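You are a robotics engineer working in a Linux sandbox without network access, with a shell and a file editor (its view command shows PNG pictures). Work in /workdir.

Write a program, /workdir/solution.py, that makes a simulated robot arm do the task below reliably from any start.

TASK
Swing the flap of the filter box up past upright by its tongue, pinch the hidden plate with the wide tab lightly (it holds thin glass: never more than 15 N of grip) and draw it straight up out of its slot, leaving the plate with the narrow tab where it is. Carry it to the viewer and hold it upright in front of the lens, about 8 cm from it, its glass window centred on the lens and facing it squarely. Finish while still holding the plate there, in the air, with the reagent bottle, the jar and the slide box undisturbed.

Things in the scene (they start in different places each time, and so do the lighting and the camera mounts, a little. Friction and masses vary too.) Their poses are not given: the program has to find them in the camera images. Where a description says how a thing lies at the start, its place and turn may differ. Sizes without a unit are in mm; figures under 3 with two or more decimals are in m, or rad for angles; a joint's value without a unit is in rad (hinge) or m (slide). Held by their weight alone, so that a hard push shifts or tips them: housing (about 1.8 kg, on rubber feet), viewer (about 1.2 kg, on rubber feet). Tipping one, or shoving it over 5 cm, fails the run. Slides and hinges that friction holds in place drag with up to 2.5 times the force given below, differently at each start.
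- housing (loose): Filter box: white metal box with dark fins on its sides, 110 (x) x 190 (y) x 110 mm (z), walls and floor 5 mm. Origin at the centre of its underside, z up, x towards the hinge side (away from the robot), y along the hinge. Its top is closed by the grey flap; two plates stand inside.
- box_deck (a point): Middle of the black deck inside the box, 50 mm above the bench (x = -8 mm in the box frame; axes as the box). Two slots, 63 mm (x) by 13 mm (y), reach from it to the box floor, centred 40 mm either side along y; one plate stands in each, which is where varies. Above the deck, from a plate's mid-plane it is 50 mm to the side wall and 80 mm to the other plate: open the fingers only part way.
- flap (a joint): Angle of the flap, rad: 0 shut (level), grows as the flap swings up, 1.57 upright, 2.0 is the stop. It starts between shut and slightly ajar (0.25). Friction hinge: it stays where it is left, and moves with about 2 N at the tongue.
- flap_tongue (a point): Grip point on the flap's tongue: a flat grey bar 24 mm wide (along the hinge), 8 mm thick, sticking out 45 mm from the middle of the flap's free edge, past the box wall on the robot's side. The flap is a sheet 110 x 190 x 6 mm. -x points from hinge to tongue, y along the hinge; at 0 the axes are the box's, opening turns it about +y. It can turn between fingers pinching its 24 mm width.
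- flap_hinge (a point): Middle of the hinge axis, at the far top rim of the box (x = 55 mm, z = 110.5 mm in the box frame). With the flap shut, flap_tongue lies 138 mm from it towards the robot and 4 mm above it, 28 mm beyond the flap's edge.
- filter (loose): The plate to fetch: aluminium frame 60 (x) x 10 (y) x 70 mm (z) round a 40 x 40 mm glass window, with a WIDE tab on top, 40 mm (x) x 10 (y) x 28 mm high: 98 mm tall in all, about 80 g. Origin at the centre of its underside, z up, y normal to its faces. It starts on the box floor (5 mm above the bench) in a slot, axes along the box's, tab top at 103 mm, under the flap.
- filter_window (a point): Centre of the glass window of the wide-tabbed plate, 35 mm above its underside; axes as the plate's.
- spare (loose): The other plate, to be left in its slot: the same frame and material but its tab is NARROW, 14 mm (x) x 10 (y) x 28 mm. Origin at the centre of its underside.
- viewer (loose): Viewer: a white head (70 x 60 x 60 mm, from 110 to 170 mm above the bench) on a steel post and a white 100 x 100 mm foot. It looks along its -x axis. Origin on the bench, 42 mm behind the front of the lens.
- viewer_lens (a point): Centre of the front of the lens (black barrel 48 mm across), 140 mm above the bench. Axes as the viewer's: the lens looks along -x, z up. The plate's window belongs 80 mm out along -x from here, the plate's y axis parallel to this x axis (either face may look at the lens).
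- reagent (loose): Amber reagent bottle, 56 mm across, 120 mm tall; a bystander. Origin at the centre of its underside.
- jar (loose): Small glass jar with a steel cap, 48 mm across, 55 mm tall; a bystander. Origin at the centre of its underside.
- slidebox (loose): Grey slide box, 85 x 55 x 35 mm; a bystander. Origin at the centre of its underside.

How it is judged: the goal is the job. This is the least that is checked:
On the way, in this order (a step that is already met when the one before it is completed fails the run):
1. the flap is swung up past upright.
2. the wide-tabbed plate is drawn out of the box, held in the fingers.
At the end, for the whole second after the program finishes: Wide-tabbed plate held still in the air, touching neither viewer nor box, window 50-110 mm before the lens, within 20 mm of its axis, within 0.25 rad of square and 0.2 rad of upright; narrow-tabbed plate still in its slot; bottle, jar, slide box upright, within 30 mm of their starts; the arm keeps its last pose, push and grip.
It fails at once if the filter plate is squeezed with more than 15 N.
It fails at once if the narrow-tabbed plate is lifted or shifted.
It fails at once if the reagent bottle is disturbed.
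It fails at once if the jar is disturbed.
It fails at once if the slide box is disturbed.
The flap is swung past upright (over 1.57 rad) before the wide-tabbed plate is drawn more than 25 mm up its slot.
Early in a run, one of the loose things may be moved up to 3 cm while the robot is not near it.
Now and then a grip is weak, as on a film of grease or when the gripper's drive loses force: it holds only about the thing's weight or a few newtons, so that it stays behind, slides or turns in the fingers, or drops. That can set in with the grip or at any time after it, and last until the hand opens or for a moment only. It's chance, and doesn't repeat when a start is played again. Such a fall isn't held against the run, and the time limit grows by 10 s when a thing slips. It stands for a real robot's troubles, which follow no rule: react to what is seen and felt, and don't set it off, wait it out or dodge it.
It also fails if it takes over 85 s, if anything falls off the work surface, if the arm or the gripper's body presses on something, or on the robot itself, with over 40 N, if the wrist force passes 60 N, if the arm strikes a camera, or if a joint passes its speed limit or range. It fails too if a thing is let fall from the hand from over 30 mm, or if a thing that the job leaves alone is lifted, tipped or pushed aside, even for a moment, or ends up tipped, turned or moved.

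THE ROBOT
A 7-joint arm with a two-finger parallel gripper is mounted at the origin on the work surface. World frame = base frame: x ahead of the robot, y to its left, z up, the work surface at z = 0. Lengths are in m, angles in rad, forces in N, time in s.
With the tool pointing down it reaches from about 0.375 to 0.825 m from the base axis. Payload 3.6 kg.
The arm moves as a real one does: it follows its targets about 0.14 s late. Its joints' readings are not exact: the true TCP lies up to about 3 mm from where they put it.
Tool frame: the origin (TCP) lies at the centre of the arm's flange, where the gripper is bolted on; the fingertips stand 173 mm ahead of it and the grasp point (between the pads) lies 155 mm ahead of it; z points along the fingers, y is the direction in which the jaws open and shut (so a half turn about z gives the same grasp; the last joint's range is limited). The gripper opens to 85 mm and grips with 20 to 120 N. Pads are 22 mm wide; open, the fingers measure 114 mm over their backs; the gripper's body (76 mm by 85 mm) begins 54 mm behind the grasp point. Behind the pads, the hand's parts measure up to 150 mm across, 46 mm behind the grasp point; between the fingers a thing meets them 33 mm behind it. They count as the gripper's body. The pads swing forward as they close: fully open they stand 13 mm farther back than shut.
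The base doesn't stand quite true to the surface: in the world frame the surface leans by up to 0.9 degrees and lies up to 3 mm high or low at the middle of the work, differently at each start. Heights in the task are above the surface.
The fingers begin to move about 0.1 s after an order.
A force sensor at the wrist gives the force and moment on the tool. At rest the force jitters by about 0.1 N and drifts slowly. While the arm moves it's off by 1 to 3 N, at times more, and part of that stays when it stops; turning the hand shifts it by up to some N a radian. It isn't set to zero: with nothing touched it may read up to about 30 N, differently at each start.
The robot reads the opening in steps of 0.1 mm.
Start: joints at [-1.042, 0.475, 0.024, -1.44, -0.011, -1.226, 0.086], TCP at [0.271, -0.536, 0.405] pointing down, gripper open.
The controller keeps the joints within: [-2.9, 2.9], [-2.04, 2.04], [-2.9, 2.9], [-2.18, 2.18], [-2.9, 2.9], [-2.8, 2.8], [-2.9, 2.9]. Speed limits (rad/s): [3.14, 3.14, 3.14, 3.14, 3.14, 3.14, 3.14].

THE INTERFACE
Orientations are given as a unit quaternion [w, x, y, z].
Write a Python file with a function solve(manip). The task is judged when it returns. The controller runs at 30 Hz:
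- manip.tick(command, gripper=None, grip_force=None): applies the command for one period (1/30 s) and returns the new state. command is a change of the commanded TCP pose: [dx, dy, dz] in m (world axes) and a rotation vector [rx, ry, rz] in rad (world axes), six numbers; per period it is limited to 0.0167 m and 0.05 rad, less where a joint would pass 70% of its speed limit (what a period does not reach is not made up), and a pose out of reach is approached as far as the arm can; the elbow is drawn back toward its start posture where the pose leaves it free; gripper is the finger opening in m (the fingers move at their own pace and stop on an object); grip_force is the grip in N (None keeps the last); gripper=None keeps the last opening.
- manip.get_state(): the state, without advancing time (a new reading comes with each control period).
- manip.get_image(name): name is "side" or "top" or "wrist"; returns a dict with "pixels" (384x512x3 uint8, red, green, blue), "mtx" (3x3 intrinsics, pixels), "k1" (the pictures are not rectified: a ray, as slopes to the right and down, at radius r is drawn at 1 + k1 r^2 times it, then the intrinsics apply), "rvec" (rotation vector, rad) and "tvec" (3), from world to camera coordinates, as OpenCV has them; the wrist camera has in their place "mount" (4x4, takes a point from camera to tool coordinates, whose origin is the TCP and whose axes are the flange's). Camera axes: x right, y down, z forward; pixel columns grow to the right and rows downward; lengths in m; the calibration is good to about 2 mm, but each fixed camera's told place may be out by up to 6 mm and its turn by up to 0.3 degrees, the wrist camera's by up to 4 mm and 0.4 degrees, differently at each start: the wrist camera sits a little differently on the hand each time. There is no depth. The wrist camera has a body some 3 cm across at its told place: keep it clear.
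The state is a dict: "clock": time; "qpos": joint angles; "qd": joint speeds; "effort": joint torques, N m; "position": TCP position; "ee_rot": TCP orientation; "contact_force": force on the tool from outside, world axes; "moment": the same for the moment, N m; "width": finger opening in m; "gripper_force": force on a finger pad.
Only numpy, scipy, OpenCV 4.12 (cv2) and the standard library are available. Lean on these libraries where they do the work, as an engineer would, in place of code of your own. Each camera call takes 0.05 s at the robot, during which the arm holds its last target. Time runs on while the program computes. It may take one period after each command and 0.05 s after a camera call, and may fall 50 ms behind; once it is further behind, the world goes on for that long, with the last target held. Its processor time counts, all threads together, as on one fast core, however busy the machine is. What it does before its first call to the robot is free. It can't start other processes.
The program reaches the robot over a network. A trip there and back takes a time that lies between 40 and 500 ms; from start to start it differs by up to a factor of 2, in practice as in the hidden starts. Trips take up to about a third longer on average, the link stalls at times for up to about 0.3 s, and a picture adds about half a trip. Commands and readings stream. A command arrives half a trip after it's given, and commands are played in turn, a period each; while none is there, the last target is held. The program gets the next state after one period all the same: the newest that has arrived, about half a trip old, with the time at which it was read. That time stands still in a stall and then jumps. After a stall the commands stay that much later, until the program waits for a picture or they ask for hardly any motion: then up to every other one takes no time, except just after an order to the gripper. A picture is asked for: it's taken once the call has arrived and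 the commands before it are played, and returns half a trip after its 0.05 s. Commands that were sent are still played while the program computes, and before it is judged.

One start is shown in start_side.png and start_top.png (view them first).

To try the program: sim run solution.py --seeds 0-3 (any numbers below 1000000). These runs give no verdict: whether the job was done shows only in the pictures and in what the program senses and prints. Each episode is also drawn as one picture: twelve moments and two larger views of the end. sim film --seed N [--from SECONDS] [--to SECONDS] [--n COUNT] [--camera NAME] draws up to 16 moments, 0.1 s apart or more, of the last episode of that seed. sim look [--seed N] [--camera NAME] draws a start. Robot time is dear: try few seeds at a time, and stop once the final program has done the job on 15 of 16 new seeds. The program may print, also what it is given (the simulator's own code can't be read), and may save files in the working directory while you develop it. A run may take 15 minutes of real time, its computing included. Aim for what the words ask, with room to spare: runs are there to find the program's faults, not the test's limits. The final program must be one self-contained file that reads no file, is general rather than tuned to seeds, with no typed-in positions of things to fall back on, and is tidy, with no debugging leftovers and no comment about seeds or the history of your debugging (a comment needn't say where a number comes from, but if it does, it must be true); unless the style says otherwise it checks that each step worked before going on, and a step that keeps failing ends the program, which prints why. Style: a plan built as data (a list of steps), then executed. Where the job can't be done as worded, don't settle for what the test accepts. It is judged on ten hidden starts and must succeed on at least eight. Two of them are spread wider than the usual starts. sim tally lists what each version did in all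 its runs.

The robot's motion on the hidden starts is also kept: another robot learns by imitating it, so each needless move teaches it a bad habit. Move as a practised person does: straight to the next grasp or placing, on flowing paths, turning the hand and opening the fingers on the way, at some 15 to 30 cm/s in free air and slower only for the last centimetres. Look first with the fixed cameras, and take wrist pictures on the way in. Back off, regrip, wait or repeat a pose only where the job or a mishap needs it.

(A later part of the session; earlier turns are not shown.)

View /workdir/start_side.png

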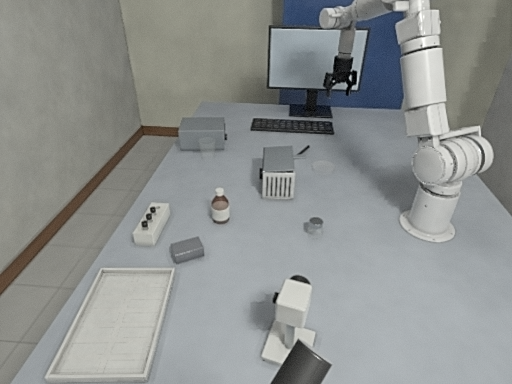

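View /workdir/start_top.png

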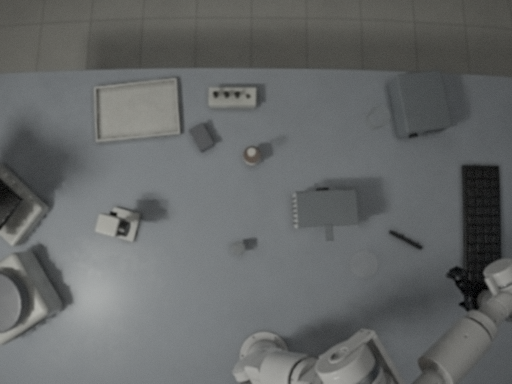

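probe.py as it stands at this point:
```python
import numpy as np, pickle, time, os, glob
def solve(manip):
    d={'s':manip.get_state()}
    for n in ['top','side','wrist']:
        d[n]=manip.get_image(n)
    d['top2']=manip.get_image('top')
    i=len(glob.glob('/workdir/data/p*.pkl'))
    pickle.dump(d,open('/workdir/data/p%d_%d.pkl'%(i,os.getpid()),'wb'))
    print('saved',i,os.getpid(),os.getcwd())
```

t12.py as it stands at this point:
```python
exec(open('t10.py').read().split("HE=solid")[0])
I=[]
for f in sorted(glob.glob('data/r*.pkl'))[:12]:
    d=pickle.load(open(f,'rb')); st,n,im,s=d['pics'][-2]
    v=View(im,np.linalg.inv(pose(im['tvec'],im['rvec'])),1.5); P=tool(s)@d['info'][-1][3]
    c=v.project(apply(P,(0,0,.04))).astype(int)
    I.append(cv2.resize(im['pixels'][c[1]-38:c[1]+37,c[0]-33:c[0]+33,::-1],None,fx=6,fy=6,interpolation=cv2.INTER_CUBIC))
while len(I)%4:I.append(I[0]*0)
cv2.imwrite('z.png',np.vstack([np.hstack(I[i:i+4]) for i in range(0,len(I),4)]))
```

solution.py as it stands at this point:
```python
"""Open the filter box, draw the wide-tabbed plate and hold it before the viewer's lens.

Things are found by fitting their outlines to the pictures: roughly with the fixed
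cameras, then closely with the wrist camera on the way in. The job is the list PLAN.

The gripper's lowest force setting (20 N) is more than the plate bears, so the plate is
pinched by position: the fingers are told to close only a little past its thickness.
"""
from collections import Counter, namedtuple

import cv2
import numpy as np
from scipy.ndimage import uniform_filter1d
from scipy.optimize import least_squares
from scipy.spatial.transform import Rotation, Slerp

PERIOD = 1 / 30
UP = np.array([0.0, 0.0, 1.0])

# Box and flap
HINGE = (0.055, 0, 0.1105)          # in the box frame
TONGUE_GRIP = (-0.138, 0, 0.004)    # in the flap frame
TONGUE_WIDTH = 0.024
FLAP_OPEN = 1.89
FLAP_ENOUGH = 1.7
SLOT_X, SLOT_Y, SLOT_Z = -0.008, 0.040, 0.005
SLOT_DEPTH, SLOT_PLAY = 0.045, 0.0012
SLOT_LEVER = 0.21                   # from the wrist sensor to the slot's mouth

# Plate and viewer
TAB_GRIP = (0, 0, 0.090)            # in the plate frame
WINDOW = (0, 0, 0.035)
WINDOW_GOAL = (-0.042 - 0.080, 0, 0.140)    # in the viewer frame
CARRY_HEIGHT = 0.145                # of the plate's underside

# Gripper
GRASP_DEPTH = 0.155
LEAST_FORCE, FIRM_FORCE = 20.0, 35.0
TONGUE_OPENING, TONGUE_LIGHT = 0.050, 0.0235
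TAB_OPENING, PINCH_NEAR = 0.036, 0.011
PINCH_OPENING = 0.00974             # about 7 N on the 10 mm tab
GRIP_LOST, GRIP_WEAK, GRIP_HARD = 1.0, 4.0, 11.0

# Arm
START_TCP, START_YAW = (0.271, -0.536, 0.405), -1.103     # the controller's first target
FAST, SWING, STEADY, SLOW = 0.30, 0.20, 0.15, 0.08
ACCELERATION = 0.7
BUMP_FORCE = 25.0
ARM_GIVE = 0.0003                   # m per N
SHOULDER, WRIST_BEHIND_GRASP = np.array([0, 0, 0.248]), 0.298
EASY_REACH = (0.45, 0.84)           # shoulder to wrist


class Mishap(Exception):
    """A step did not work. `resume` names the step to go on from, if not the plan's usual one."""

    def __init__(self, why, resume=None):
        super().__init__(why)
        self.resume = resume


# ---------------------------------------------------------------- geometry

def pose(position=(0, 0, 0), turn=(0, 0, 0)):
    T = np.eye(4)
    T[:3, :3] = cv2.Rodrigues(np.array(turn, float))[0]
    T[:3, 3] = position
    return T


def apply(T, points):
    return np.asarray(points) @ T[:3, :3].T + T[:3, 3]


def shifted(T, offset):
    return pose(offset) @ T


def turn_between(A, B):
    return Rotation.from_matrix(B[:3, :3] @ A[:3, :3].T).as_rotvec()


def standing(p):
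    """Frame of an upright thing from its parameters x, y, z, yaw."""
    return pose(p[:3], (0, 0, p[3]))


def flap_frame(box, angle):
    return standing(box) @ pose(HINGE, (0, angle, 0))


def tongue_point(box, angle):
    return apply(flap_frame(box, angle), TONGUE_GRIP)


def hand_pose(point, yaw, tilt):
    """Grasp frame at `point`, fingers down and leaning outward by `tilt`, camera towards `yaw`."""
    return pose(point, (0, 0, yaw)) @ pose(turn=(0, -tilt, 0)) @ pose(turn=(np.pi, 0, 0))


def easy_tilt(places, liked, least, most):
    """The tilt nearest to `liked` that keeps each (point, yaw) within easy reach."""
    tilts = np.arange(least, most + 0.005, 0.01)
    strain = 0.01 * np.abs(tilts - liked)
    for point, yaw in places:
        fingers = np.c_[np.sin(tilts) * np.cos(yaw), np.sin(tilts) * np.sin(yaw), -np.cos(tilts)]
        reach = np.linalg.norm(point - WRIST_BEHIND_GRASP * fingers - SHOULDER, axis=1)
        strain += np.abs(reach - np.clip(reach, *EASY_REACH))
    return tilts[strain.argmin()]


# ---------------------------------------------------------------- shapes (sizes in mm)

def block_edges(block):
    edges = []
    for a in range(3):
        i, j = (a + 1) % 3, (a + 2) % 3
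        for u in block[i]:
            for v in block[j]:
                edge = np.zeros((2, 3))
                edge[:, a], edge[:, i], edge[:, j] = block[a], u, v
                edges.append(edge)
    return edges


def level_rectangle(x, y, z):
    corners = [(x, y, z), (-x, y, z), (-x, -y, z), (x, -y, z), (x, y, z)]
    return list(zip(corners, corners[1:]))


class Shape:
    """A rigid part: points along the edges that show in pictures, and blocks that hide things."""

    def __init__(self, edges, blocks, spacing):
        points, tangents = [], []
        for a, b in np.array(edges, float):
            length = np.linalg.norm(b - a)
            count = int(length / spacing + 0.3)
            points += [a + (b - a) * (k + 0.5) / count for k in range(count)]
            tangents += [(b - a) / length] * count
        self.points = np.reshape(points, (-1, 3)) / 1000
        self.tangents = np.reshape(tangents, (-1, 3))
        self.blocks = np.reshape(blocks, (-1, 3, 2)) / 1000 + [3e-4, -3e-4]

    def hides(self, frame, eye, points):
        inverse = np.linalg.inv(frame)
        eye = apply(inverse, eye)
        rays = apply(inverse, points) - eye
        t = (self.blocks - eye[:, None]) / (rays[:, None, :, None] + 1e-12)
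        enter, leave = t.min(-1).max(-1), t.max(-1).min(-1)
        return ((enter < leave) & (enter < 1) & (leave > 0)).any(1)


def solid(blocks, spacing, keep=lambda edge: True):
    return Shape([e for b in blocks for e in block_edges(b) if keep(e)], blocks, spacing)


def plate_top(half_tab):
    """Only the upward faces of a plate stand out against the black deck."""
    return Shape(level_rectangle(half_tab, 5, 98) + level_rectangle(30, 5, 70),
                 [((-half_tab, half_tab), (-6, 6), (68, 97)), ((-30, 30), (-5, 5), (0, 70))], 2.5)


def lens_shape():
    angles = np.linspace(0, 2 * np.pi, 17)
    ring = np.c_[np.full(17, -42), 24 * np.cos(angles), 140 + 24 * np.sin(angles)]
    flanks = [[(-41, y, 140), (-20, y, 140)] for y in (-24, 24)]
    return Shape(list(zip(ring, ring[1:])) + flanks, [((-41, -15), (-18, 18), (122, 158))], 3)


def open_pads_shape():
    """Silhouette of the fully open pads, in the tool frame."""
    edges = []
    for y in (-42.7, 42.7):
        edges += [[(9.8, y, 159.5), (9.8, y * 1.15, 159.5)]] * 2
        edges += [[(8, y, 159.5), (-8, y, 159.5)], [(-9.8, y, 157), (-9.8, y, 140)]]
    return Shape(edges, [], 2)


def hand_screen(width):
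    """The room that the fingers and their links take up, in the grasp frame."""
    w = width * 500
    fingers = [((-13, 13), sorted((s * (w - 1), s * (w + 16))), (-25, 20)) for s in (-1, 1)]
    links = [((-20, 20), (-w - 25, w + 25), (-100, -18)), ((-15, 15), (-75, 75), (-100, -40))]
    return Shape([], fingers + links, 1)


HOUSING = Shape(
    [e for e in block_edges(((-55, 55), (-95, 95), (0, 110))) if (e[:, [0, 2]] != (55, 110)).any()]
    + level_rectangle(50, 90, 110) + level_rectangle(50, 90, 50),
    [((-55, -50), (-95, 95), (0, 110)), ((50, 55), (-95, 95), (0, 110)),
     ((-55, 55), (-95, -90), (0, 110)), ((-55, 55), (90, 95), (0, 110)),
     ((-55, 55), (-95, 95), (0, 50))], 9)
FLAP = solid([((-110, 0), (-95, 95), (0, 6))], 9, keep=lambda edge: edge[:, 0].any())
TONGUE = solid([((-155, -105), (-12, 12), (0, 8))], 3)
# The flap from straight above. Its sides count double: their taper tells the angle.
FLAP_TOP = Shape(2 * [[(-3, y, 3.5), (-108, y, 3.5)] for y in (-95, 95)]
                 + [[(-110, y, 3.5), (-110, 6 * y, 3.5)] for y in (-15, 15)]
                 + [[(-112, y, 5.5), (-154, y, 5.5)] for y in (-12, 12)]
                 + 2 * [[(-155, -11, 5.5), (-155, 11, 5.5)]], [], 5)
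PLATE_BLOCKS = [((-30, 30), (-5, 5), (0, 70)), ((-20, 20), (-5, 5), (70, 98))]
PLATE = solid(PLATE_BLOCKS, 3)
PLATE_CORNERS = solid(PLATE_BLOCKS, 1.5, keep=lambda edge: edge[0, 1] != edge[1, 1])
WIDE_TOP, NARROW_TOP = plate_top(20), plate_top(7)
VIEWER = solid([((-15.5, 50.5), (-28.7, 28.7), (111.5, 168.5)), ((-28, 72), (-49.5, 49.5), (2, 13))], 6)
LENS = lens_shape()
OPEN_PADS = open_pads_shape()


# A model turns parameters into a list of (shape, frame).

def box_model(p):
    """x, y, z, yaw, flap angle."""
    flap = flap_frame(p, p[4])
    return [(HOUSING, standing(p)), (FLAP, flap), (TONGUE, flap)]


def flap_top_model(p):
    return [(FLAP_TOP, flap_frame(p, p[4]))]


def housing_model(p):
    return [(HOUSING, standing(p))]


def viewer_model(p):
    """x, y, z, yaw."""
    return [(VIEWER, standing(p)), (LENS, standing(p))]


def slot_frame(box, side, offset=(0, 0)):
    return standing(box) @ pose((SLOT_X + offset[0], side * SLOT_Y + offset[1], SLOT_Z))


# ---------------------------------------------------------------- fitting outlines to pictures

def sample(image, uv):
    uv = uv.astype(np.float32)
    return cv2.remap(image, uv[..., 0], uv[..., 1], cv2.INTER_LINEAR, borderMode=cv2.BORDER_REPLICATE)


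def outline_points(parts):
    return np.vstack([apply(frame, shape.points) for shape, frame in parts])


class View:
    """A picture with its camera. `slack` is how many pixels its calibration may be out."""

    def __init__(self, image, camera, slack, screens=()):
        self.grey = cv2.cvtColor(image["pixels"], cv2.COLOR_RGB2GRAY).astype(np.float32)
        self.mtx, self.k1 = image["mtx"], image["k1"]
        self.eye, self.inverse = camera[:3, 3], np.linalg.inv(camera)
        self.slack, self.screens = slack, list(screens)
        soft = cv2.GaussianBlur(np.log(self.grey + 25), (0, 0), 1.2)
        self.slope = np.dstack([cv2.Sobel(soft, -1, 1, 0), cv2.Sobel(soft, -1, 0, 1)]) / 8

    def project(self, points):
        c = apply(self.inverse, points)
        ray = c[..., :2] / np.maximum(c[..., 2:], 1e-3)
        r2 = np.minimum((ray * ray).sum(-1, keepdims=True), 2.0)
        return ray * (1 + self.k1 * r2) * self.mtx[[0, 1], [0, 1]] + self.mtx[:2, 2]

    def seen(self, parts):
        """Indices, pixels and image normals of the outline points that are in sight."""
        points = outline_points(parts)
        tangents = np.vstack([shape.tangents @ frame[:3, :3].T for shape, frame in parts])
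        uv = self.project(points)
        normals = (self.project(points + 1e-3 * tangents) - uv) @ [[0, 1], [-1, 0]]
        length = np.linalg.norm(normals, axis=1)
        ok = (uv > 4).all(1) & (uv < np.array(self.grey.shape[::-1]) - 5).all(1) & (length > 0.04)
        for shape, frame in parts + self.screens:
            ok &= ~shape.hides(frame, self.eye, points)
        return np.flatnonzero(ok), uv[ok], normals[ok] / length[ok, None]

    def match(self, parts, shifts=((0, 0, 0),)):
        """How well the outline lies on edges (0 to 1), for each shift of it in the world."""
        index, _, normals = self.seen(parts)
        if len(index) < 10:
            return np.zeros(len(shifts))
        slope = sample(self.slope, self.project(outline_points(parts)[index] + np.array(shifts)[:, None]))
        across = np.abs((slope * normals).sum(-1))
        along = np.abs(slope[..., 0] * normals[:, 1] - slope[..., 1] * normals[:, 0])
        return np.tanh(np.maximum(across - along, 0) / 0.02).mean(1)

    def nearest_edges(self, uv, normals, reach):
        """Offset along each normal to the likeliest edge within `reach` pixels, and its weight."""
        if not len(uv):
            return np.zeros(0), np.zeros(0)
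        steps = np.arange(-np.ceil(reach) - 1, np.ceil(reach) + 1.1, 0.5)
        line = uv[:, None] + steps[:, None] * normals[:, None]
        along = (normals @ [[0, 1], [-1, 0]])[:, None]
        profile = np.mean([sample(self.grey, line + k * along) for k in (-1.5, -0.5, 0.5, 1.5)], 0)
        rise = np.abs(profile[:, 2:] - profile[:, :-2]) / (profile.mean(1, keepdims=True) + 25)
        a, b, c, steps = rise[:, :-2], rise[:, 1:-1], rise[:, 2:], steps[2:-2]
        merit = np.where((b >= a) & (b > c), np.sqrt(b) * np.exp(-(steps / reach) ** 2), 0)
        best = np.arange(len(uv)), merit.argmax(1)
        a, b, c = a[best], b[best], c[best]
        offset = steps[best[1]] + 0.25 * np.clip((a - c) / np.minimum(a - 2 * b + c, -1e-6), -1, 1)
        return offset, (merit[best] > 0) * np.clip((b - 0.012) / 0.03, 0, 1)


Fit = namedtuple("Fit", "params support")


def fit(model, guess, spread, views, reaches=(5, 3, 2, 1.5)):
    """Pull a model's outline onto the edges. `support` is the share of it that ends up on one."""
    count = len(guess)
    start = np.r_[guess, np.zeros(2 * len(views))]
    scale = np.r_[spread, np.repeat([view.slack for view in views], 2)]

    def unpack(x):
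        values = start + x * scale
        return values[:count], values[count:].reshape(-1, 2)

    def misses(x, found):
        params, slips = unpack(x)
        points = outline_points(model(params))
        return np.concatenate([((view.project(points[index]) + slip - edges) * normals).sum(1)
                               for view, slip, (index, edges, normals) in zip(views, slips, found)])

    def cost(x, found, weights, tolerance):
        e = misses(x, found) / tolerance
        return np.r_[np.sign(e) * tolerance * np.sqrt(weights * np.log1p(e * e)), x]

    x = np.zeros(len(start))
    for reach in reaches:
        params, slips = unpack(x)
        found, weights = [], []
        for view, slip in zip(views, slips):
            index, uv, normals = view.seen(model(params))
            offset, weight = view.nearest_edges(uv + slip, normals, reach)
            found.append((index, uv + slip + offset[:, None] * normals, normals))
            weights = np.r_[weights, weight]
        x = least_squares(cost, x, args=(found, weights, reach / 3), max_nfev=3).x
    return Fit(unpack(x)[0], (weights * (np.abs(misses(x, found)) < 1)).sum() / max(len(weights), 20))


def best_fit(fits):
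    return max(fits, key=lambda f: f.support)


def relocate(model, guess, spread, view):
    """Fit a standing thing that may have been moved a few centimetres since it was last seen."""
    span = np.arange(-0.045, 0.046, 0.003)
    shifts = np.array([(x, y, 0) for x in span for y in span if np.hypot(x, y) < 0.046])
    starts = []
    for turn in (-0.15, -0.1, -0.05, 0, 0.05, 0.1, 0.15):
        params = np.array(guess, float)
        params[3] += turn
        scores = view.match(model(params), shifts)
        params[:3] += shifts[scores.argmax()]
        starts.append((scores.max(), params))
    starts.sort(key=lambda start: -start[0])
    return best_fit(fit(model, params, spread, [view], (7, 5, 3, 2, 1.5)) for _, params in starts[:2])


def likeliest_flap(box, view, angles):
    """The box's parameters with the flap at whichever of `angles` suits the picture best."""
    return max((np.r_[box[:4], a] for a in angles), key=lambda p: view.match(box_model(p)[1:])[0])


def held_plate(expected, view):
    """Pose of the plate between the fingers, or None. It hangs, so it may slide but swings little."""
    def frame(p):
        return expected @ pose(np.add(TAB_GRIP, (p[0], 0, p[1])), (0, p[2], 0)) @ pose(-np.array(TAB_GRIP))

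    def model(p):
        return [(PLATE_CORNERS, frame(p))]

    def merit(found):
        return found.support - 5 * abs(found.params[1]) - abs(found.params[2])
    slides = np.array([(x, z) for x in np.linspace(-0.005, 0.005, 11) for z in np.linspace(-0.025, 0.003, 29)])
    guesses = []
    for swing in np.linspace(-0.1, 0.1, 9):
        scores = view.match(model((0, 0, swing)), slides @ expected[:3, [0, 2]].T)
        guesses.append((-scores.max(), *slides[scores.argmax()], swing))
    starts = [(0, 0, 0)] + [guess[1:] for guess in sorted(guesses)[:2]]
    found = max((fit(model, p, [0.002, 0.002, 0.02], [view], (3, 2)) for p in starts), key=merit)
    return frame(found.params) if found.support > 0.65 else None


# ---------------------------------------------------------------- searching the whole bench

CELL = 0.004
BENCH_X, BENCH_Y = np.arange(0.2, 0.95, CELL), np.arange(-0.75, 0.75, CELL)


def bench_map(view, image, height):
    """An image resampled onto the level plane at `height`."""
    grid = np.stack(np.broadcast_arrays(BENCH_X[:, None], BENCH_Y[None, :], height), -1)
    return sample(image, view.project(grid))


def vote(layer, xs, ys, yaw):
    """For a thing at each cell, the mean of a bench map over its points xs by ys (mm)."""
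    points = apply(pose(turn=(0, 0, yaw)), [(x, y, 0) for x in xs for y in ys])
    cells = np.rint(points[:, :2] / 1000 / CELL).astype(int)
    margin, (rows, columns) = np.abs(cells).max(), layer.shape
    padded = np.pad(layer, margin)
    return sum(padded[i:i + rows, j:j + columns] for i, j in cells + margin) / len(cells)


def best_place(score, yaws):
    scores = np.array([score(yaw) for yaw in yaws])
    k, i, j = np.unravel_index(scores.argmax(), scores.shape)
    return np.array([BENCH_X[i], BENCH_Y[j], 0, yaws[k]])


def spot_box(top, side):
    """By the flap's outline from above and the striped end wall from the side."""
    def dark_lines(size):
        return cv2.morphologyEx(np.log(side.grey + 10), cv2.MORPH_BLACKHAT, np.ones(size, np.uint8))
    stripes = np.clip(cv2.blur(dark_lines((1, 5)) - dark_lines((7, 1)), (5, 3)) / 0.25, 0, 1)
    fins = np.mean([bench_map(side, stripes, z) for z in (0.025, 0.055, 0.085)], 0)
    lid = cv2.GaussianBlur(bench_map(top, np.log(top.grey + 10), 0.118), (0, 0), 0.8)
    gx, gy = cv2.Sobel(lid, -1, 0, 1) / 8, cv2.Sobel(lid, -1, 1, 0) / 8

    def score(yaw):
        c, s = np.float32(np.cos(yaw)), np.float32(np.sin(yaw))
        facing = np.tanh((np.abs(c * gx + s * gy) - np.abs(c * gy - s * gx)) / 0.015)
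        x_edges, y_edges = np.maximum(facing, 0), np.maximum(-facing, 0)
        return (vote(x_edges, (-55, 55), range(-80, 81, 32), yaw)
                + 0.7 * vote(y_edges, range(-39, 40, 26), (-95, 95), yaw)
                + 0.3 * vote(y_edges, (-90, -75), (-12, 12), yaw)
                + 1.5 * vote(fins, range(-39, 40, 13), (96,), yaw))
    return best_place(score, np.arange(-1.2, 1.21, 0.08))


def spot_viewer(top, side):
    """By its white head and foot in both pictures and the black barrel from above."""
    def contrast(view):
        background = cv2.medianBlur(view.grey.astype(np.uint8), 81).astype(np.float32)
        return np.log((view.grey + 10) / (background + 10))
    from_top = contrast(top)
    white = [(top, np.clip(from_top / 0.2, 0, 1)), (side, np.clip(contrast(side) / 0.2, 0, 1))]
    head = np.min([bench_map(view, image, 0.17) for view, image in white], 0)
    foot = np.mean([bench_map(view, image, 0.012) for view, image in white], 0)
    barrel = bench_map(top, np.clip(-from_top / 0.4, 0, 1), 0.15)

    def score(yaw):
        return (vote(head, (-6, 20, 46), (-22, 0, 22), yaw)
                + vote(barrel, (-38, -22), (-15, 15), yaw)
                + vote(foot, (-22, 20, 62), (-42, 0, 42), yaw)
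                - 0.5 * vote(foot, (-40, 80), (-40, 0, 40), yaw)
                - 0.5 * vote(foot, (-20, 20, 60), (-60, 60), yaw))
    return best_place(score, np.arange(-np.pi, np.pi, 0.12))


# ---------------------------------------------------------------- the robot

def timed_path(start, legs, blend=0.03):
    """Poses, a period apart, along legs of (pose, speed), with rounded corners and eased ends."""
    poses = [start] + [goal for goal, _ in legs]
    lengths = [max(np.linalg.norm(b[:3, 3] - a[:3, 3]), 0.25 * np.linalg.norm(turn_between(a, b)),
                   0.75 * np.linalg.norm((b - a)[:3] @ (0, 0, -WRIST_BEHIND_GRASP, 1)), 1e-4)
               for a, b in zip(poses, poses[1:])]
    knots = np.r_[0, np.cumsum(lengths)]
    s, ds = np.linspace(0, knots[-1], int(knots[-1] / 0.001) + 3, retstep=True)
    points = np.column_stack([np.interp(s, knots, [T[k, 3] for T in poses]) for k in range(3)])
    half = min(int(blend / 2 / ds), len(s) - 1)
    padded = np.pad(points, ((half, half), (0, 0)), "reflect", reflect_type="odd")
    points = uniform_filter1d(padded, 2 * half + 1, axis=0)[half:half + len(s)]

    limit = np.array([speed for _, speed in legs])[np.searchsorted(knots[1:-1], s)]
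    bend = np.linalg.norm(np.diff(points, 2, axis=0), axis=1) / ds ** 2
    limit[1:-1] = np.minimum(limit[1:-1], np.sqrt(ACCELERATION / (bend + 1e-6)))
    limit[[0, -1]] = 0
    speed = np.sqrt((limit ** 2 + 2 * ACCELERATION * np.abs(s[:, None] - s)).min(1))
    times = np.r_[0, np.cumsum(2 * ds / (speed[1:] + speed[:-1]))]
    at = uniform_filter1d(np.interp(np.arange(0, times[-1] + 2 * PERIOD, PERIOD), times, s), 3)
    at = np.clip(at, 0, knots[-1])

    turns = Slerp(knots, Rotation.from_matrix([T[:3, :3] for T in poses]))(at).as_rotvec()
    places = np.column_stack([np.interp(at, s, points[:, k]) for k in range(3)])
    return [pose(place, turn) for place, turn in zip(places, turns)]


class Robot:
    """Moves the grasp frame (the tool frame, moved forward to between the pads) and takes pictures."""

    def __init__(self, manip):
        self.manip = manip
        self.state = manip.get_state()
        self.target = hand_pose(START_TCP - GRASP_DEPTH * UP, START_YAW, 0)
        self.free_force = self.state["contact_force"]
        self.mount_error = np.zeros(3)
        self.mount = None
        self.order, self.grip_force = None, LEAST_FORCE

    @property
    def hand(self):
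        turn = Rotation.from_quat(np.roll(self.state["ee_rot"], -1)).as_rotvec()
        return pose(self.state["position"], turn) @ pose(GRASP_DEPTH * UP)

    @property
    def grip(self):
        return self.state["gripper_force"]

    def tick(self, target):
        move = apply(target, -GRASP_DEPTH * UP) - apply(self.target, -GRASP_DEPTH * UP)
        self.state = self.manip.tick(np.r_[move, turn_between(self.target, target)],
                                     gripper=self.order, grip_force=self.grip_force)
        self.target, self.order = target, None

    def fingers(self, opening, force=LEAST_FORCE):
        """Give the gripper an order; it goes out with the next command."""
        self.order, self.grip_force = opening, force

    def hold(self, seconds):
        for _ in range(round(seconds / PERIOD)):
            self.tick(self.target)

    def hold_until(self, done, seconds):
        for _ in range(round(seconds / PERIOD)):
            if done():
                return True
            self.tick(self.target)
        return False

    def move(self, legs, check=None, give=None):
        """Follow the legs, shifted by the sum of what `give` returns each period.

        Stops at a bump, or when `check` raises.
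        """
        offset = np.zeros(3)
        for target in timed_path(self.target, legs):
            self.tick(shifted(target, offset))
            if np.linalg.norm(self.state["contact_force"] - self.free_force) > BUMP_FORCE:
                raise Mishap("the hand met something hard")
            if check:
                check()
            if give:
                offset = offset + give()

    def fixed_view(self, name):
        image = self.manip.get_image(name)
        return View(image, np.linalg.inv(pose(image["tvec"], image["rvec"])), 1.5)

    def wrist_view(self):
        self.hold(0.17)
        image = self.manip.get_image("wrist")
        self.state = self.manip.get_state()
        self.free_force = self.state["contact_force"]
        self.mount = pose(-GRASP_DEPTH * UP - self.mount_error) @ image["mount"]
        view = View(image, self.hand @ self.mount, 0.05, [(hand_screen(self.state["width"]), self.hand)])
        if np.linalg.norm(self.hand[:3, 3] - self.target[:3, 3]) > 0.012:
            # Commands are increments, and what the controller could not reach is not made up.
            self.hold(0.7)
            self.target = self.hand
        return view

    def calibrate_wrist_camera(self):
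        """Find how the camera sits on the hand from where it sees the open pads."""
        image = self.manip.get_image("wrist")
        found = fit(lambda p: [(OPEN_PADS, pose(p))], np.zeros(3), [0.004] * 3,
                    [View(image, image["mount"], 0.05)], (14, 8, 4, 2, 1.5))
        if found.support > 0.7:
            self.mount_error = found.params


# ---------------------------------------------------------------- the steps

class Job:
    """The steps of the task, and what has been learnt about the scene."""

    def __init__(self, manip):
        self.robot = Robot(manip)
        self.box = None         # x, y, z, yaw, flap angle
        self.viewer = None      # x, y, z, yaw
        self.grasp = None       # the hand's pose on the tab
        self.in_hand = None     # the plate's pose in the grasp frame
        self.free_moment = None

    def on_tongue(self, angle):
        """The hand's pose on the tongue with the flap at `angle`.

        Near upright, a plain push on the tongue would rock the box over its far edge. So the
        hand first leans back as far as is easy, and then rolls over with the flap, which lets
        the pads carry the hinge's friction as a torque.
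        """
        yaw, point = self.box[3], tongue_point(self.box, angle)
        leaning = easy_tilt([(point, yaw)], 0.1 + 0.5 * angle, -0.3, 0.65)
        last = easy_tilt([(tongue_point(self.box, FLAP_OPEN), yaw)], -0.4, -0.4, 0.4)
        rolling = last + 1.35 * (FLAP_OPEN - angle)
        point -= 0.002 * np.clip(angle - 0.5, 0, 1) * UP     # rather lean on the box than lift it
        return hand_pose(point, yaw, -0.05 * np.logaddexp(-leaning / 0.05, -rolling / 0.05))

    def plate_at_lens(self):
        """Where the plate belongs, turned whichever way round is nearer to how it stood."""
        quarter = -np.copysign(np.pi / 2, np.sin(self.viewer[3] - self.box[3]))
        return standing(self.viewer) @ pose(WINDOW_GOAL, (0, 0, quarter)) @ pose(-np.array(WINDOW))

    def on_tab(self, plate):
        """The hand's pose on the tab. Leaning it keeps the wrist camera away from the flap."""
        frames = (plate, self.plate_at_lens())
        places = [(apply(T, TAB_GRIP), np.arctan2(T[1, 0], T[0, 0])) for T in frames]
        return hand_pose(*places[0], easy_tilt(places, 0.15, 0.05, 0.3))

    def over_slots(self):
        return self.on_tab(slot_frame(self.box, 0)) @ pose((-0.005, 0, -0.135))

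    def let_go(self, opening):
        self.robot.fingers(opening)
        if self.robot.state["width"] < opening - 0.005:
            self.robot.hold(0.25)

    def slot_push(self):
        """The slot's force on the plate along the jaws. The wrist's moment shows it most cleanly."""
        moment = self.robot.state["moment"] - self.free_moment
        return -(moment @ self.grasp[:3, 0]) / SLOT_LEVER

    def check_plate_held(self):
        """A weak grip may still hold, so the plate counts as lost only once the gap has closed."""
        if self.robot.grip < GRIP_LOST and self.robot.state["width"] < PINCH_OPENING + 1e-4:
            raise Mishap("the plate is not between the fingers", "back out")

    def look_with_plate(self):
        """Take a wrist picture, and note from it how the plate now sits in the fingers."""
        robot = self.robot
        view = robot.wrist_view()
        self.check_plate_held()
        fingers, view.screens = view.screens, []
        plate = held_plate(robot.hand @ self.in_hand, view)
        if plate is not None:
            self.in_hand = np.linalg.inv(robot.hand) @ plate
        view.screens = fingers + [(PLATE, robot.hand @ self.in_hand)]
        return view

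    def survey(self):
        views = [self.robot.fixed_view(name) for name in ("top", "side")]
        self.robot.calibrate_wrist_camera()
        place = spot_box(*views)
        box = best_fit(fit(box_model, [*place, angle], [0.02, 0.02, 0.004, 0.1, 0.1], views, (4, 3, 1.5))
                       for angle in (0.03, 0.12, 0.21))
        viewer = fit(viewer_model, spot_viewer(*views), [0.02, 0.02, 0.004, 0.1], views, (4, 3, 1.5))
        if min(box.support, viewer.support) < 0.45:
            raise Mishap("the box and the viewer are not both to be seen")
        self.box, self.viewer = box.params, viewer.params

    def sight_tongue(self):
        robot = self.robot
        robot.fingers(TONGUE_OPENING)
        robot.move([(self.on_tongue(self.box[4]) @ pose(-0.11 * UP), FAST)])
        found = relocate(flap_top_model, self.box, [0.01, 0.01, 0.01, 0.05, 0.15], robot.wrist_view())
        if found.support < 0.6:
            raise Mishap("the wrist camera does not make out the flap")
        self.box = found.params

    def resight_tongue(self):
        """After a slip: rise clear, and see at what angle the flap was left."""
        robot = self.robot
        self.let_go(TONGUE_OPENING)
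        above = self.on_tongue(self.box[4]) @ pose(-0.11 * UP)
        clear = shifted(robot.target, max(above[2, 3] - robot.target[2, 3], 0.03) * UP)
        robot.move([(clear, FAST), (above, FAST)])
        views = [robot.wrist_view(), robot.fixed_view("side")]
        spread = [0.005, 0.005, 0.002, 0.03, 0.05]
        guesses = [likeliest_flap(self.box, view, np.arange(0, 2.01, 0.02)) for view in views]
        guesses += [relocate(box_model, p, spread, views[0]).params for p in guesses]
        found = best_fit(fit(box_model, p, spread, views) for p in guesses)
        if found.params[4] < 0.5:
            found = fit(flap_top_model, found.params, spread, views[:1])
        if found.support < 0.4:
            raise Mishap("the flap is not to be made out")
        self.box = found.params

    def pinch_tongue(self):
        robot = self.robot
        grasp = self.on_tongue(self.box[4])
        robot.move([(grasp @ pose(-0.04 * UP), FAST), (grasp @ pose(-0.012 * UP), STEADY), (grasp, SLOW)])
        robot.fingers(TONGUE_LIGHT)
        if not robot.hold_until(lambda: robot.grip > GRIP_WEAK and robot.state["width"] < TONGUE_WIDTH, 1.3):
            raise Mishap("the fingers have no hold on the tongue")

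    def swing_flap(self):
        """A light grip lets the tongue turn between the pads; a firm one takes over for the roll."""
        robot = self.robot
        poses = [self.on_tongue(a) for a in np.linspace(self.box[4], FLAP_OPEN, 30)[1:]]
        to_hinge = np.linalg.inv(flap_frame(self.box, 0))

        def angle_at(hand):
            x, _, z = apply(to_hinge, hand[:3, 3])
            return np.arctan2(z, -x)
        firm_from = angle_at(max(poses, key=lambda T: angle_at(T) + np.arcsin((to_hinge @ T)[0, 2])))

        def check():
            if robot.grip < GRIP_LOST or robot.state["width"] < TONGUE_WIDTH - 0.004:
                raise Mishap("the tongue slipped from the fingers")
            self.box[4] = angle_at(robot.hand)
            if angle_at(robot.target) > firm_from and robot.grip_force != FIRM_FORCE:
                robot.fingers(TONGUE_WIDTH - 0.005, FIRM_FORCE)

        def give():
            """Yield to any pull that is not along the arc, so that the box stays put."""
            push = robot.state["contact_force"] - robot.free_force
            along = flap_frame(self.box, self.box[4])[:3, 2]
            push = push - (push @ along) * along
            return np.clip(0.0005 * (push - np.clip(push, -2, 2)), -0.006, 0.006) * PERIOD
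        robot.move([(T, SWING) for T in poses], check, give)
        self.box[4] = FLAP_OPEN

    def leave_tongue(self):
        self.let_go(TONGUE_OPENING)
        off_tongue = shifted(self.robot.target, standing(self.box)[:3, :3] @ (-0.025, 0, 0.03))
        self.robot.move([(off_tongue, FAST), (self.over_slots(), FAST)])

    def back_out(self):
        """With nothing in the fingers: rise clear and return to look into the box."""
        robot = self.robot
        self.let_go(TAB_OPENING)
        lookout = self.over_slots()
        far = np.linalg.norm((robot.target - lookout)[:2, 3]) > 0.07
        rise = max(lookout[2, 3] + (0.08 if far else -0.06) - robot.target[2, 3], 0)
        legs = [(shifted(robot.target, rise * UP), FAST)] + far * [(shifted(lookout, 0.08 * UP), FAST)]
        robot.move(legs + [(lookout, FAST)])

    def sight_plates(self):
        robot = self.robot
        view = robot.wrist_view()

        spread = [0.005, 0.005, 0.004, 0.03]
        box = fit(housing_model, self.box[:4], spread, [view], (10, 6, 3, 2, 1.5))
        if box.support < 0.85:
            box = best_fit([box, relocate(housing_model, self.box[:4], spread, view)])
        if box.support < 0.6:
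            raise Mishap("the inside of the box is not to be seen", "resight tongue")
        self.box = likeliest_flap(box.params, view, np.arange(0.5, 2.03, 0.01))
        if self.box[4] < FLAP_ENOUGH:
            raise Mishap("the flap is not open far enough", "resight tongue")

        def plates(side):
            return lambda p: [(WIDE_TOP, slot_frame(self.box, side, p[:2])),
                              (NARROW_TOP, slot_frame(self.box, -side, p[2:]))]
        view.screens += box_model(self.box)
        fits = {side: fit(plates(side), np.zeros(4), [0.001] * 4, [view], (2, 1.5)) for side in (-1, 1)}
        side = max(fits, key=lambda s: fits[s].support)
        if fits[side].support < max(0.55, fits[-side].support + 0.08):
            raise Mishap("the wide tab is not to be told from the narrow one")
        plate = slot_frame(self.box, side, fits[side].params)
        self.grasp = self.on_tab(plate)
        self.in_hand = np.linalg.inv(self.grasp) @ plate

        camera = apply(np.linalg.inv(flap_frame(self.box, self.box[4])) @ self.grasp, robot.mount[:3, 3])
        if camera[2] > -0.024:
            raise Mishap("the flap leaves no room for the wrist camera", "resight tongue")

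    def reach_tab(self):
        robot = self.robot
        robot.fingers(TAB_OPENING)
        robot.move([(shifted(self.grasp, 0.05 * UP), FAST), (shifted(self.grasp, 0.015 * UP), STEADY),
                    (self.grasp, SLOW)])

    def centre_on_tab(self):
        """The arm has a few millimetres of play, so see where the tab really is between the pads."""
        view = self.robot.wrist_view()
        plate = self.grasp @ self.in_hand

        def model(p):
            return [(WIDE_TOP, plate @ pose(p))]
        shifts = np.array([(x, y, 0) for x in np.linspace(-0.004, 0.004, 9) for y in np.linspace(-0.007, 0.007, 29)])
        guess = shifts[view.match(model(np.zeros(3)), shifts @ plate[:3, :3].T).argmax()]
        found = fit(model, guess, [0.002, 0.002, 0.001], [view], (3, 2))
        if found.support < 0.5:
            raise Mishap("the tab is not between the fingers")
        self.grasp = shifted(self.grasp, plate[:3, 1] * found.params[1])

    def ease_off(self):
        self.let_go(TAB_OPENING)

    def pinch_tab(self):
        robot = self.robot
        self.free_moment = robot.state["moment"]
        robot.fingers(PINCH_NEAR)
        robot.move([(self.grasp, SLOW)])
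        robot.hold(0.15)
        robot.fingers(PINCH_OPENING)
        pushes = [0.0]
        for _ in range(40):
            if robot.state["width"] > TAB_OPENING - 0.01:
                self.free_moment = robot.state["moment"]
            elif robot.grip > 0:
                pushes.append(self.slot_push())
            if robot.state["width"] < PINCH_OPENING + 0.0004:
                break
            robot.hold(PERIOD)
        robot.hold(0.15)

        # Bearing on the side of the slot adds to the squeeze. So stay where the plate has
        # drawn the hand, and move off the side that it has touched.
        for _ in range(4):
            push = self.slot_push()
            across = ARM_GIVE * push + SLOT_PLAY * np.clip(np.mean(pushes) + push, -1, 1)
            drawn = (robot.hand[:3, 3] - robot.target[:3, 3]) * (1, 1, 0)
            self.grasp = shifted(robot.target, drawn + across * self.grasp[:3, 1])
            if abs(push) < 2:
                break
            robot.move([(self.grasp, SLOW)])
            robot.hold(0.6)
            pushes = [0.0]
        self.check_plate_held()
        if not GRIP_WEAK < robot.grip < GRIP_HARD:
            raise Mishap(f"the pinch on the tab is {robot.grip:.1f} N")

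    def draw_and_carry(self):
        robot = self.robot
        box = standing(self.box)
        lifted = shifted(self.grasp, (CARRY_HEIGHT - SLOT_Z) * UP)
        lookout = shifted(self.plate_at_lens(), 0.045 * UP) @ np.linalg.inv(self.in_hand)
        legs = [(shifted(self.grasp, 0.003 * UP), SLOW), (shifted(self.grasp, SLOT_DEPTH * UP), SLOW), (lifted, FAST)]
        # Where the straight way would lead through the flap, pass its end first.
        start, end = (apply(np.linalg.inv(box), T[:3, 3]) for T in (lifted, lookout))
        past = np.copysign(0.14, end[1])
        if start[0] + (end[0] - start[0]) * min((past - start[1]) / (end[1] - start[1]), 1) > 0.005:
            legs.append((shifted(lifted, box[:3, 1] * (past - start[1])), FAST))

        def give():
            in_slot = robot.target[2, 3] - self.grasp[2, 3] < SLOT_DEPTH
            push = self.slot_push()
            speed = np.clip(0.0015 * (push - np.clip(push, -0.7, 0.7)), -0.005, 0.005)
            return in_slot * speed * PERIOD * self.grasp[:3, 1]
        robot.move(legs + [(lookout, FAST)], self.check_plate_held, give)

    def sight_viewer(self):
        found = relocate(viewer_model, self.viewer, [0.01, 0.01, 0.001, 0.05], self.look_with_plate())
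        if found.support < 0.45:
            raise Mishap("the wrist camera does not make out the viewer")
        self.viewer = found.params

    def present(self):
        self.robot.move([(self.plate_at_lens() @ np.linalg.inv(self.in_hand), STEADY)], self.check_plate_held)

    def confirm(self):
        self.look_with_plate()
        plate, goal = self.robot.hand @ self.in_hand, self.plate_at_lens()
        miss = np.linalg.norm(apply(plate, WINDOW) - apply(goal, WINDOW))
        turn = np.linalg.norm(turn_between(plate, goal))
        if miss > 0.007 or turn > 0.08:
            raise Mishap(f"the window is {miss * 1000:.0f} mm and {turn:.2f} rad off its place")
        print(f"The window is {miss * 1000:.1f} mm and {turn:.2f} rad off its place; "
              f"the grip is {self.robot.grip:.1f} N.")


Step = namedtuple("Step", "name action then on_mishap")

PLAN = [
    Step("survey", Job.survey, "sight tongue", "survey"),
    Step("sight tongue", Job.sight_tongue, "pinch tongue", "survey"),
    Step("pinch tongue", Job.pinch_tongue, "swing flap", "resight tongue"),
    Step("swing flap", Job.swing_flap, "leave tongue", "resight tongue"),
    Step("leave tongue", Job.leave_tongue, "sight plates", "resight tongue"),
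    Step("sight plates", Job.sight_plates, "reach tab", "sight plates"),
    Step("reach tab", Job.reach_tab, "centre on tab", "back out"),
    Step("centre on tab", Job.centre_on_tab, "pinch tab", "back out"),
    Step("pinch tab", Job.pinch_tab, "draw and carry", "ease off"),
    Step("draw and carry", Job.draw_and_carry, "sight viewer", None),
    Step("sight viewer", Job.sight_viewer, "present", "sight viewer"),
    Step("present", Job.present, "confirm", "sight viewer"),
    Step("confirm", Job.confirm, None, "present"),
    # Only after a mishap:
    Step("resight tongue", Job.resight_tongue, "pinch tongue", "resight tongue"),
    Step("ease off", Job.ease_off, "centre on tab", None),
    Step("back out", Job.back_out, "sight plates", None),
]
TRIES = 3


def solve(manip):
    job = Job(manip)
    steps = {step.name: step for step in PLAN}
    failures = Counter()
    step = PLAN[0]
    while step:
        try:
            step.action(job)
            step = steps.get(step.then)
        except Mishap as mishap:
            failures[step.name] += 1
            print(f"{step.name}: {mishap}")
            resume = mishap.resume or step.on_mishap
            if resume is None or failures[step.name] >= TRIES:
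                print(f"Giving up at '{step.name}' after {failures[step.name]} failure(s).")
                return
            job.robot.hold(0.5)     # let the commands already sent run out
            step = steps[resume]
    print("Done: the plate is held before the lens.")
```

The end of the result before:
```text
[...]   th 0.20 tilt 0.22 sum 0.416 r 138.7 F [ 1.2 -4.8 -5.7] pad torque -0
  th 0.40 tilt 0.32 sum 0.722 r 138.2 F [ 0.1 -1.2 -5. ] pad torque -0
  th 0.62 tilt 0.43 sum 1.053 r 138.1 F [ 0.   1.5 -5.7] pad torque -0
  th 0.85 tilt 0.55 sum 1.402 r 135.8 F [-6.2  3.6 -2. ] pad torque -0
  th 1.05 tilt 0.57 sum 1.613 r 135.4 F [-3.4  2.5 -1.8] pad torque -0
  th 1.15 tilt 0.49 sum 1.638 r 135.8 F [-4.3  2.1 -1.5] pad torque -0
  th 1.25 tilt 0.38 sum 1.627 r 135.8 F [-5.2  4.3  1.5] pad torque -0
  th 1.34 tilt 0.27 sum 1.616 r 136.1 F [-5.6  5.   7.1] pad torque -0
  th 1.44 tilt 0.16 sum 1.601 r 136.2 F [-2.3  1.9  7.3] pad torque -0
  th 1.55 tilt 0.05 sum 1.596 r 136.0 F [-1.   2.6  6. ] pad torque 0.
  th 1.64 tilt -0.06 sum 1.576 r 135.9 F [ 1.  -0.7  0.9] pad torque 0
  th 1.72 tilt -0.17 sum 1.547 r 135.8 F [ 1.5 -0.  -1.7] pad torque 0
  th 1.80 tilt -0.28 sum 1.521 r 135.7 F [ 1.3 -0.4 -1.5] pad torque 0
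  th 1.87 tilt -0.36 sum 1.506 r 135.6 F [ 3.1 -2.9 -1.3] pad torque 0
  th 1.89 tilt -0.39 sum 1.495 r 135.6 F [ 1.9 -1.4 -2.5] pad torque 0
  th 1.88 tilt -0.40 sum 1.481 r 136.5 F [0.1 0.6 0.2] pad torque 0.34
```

```bash
cd /workdir; python3 - <<'E'
s=open('solution.py').read()
def rep(a,b):
    global s
    assert s.count(a)==1,a
    s=s.replace(a,b)
def between(a,b,new):
    global s
    i=s.index(a); j=s.index(b,i); s=s[:i]+new+s[j:]
between("        point -= 0.002","        return hand_pose(point, yaw, -0.05","")
rep("[(T, SWING) for T in poses]","[(T, STEADY if angle_at(T) < firm_from else ROLL) for T in poses]")
rep("FAST, SWING, STEADY, SLOW = 0.30, 0.20,","FAST, ROLL, STEADY, SLOW = 0.30, 0.22,")
rep("max(0.55, fits","max(0.7, fits")
between("def best_place","def spot_box",'''def best_places(score, yaws, count=3):
    """The highest-scoring distinct places, best first, as x, y, z, yaw."""
    scores = np.array([score(yaw) for yaw in yaws])
    for _ in range(count):
        k, i, j = np.unravel_index(scores.argmax(), scores.shape)
        yield np.array([BENCH_X[i], BENCH_Y[j], 0, yaws[k]])
        scores[:, max(i - 8, 0):i + 9, max(j - 8, 0):j + 9] = -np.inf


def first_good(fits, what):
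    """The first fit that is clearly right, or else the best passable one."""
    tried = []
    for found in fits:
        tried.append(found)
        if found.support > 0.62:
            break
    if best_fit(tried).support < 0.45:
        raise Mishap(f"the {what} is not to be seen")
    return best_fit(tried).params


''')
s=s.replace("return best_place(","return best_places(")
between("        place = spot_box","    def sight_tongue",'''        spread, reaches = [0.02, 0.02, 0.004, 0.1], (4, 3, 1.5)
        self.box = first_good((best_fit(fit(box_model, [*place, angle], spread + [0.1], views, reaches)
                                        for angle in (0.03, 0.12, 0.21))
                               for place in spot_box(*views)), "box")
        self.viewer = first_good((fit(viewer_model, place, spread, views, reaches)
                                  for place in spot_viewer(*views)), "viewer")

''')
open('solution.py','w').write(s)
E
cat > t16.py <<'E'
import pickle,glob
from solution import *
np.set_printoptions(precision=2,suppress=True,linewidth=200)
D=[pickle.load(open(f,'rb')) for f in glob.glob('data/p*.pkl')]; D=[(d['top'],d['side']) for d in D][:7]+[tuple(p[2] for p in pickle.load(open(f,'rb'))['pics'][:2]) for f in glob.glob('data/r*.pkl')]
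for d in D:
    V=[View(i,np.linalg.inv(pose(i['tvec'],i['rvec'])),1.5) for i in d]
    print([round(float(fit(box_model,[*p,.12],[.02,.02,.004,.1,.1],V,(4,3,1.5)).support),2) for p in spot_box(*V)],[(round(float(fit(viewer_model,p,[.02,.02,.004,.1],V,(4,3,1.5)).support),2),p[:2]) for p in spot_viewer(*V)])
E
python3 t16.py
cat > hook.py <<'E'
# development-only fault injection: the tongue slips mid-swing, the plate stays behind once, then slides in transit
tick0=r.m.tick; st={'n':{}, 'tongue':0,'draw':0,'last':''}
class M:
    def __getattr__(s,k,m=r.m): return getattr(m,k)
    def tick(s,c,gripper=None,grip_force=None):
        if r.step!=st['last']: st['i']=0; st['n'][r.step]=st['n'].get(r.step,0)+1; st['last']=r.step
        st['i']+=1; i,n=st['i'],st['n'][r.step]
        if r.step=='swing flap' and n==1 and i==(14 if r.job.box[3]>0 else 30): st['tongue']=1; gripper=.027
        elif r.step=='swing flap' and n==1 and st['tongue']: gripper=None
        if r.step=='draw and carry' and n==1:
            if i==2: gripper=.0103
            if i==22: gripper=S.PINCH_OPENING
        if r.step=='draw and carry' and n==2:
            if i==55: gripper=.01008
            if i==57: gripper=S.PINCH_OPENING
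        return tick0(c,gripper=gripper,grip_force=grip_force)
r.m=M()
E
sim run dev.py --seeds 7-8 | grep -v -e survey -e drawn | cut -c1-210; mv hook.py hook_off.py
```

```text
[0.81, 0.6, 0.33] [(0.82, array([0.4 , 0.28])), (0.62, array([0.4 , 0.32])), (0.36, array([0.82, 0.31]))]
[0.72, 0.32, 0.5] [(0.83, array([0.39, 0.24])), (0.22, array([0.72, 0.48])), (0.66, array([0.4 , 0.28]))]
[0.77, 0.39, 0.47] [(0.84, array([0.56, 0.32])), (0.62, array([0.55, 0.36])), (0.41, array([0.8, 0.3]))]
[0.86, 0.29, 0.27] [(0.83, array([0.52, 0.35])), (0.38, array([0.81, 0.3 ])), (0.61, array([0.52, 0.39]))]
[0.76, 0.44, 0.36] [(0.78, array([0.48, 0.42])), (0.26, array([0.84, 0.05])), (0.16, array([0.43, 0.29]))]
[0.81, 0.39, 0.58] [(0.83, array([0.47, 0.42])), (0.35, array([0.83, 0.06])), (0.31, array([0.43, 0.42]))]
[0.73, 0.33, 0.55] [(0.81, array([0.4 , 0.41])), (0.28, array([0.8, 0.3])), (0.3, array([ 0.25, -0.61]))]
[0.86, 0.29, 0.27] [(0.83, array([0.52, 0.35])), (0.38, array([0.81, 0.3 ])), (0.61, array([0.52, 0.39]))]
[0.8, 0.33, 0.3] [(0.8, array([0.39, 0.44])), (0.34, array([0.35, 0.43])), (0.58, array([0.38, 0.48]))]
[0.77, 0.37, 0.35] [(0.84, array([0.58, 0.33])), (0.33, array([0.54, 0.35])), (0.65, array([0.59, 0.37]))]
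[0.81, 0.47, 0.45] [(0.77, array([0.51, 0.21])), (0.25, array([0.84, 0.06])), (0.33, array([0.89, 0.16]))]
[0.8, 0.32, 0.36] [(0.76, array([0.51, 0.23])), (0.3, array([0.81, 0.3 ])), (0.58, array([0.5 , 0.27]))]
[0.76, 0.44, 0.36] [(0.78, array([0.48, 0.42])), (0.26, array([0.84, 0.05])), (0.16, array([0.43, 0.29]))]
[0.77, 0.39, 0.47] [(0.84, array([0.56, 0.32])), (0.62, array([0.55, 0.36])), (0.41, array([0.8, 0.3]))]
[0.74, 0.34, 0.3] [(0.84, array([0.5 , 0.46])), (0.64, array([0.5, 0.5])), (0.33, array([0.46, 0.47]))]
[0.86, 0.39, 0.31] [(0.77, array([0.43, 0.27])), (0.52, array([0.39, 0.27])), (0.54, array([0.42, 0.31]))]
[0.81, 0.39, 0.58] [(0.83, array([0.47, 0.42])), (0.35, array([0.83, 0.06])), (0.31, array([0.43, 0.42]))]
[0.76, 0.45, 0.34] [(0.77, array([0.4 , 0.27])), (0.24, array([0.81, 0.31])), (0.37, array([0.36, 0.27]))]
[0.81, 0.6, 0.33] [(0.82, array([0.4 , 0.28])), (0.62, array([0.4 , 0.32])), (0.36, array([0.82, 0.31]))]
[0.7, 0.36, 0.23] [(0.83, array([0.51, 0.29])), (0.33, array([0.81, 0.3 ])), (0.58, array([0.5 , 0.33]))]
[0.72, 0.27, 0.28] [(0.8, array([0.47, 0.23])), (0.61, array([0.47, 0.27])), (0.36, array([0.8, 0.3]))]
[0.73, 0.33, 0.55] [(0.81, array([0.4 , 0.41])), (0.28, array([0.8, 0.3])), (0.3, array([ 0.25, -0.61]))]
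[0.71, 0.38, 0.38] [(0.83, array([0.47, 0.37])), (0.6, array([0.46, 0.41])), (0.22, array([0.34, 0.7 ]))]
[0.72, 0.32, 0.5] [(0.83, array([0.39, 0.24])), (0.22, array([0.72, 0.48])), (0.66, array([0.4 , 0.28]))]
seed 7: ran (22.63 s, 0.75 s of it while the program computed)
  peaks (forces smoothed over 0.04 s; joint_speed as a share of its limit): {'wrist_N': 7.87, 'joint_speed': 0.44}
  printed:
    [sight tongue] t=3.8 dF=[-2.3 -3.4  2. ] grip end 0.0 max 0.0 w=50.0 cmd=50.00 sup [0.88, 0.91] [ 0.5719 -0.045  -0.0021 -0.1779  0.1059] 
    [pinch tongue] t=5.4 dF=[1.4 0.9 1.2] grip end 6.2 max 6.2 w=23.9 cmd=23.50 sup []  
    [swing flap] t=6.7 dF=[-7.5  1.5 -7.4] grip end 0.2 max 15.3 w=24.3 cmd=19.00 sup []  
    swing flap: the tongue slipped from the fingers
    [resight tongue] t=9.3 dF=[ 1.7  3.7 -1.8] grip end 0.0 max 0.0 w=50.0 cmd=50.00 sup [0.83, 0.84, 0.84, 0.84, 0.79, 0.69, 0.8, 0.8] [ 0.5712 -0.0462 -0.005  -0.1861  0.9458] 
    [pinch tongue] t=11.7 dF=[-2.6  0.9  1.7] grip end 14.2 max 14.2 w=23.8 cmd=23.50 sup []  
    [swing flap] t=13.6 dF=[ 5.2 -4.1 -4.6] grip end 35.2 max 36.2 w=23.5 cmd=19.00 sup []  
    [leave tongue] t=15.2 dF=[2.9 6.  5.5] grip end 0.0 max 35.9 w=50.0 cmd=50.00 sup []  
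    [sight plates] t=16.0 dF=[-1.3  3.4  0.8] grip end 0.0 max 0.0 w=50.0 cmd=50.00 sup [0.99, 0.97, 0.74] [ 0.572  -0.0447 -0.0014 -0.1751  2.    ] 
    [reach tab] t=17.3 dF=[ 1.  -1.5  1.4] grip end 0.0 max 0.0 w=36.0 cmd=36.00 sup []  
    [centre on tab] t=17.8 dF=[-0.8  1.5 -0.9] grip end 0.0 max 0.0 w=36.0 cmd=36.00 sup [1.0]  [-0.5341 -0.4143  0.3882]
    [pinch tab] t=18.5 dF=[ 0.4 -0.3  1.6] grip end 7.0 max 7.0 w=9.9 cmd=9.74 sup []  
    [draw and carry] t=19.5 dF=[-1.4 -0.9 -3.5] grip end 0.0 max 7.3 w=9.7 cmd=9.74 sup []  
    draw and carry: the plate is not between the fingers
    [back out] t=20.3 dF=[-0.4  0.3 -0.2] grip end 0.0 max 0.0 w=9.7 cmd=36.00 sup []  
    Traceback (most recent call last):
      File "/workdir/dev.py", line 30, in solve
        try: S.solve(r)
             ~~~~~~~^^^
      File "/workdir/solution.py", line 887, in solve
        step.action(job)
        ~~~~~~~~~~~^^^^^
      File "/workdir/dev.py", line 22, in act
        try: st.action(job)
             ~~~~~~~~~^^^^^
      File "/workdir/solution.py", line 727, in back_out
        legs = [(shifted(robot.target, rise * UP), FAST)] + far * [(shifted(lookout, 0.08 * UP), FAST)]
                                                            ~~~~^~~~~~~~~~~~~~~~~~~~~~~~~~~~~~~~~~~~~~~
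    TypeError: can't multiply sequence by non-int of type 'numpy.bool'
    tag 571_47
seed 8: ran (22.92 s, 0.8 s of it while the program computed)
  peaks (forces smoothed over 0.04 s; joint_speed as a share of its limit): {'wrist_N': 9.04, 'joint_speed': 0.4}
  printed:
    [sight tongue] t=3.8 dF=[ 5.4  4.4 -1.4] grip end 0.0 max 0.0 w=50.0 cmd=50.00 sup [0.97, 0.97] [ 0.5337 -0.1761 -0.0019  0.202   0.0369] 
    [pinch tongue] t=5.4 dF=[-0.8 -2.9  1.1] grip end 12.4 max 12.4 w=23.8 cmd=23.50 sup []  
    [swing flap] t=6.2 dF=[-2.4 -2.2 -5.8] grip end 0.0 max 12.7 w=25.1 cmd=23.50 sup []  
    swing flap: the tongue slipped from the fingers
    [resight tongue] t=8.6 dF=[-1.2 -1.1  1. ] grip end 0.0 max 0.0 w=50.0 cmd=50.00 sup [0.76, 0.77, 0.85, 0.83, 0.85, 0.84, 0.64, 0.8, 0.92] [ 0.532  -0.1775  0.0001  0.1998  0.2949] 
    [pinch tongue] t=10.9 dF=[-0.8  1.1  1.4] grip end 10.0 max 10.0 w=23.8 cmd=23.50 sup []  
    [swing flap] t=13.5 dF=[-7.8  3.2 -7. ] grip end 34.8 max 35.1 w=23.4 cmd=19.00 sup []  
    [leave tongue] t=15.2 dF=[3.3 1.9 5. ] grip end 0.0 max 35.5 w=50.0 cmd=50.00 sup []  
    [sight plates] t=15.8 dF=[-2.8  1.   1. ] grip end 0.0 max 0.0 w=50.0 cmd=50.00 sup [0.97, 0.71, 0.97] [ 0.5369 -0.1719 -0.0019  0.2119  1.85  ] 
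    [reach tab] t=17.1 dF=[-0.9  2.7  1.1] grip end 0.0 max 0.0 w=36.0 cmd=36.00 sup []  
    [centre on tab] t=17.6 dF=[ 0.4 -0.7  0.8] grip end 0.0 max 0.0 w=36.0 cmd=36.00 sup [0.85]  [-2.8405 -4.6138  0.0522]
    [pinch tab] t=18.6 dF=[ 0.7  1.2 -1. ] grip end 6.9 max 6.9 w=9.9 cmd=9.74 sup []  
    [draw and carry] t=19.6 dF=[ 1.4 -1.   1.8] grip end 0.0 max 6.9 w=9.7 cmd=9.74 sup []  
    draw and carry: the plate is not between the fingers
    [back out] t=20.4 dF=[ 0.4 -0.3  0.2] grip end 0.0 max 0.0 w=9.7 cmd=36.00 sup []  
    Traceback (most recent call last):
      File "/workdir/dev.py", line 30, in solve
        try: S.solve(r)
             ~~~~~~~^^^
      File "/workdir/solution.py", line 887, in solve
        step.action(job)
        ~~~~~~~~~~~^^^^^
      File "/workdir/dev.py", line 22, in act
        try: st.action(job)
             ~~~~~~~~~^^^^^
      File "/workdir/solution.py", line 727, in back_out
        legs = [(shifted(robot.target, rise * UP), FAST)] + far * [(shifted(lookout, 0.08 * UP), FAST)]
                                                            ~~~~^~~~~~~~~~~~~~~~~~~~~~~~~~~~~~~~~~~~~~~
    TypeError: can't multiply sequence by non-int of type 'numpy.bool'
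    tag 534_182
2 run
```

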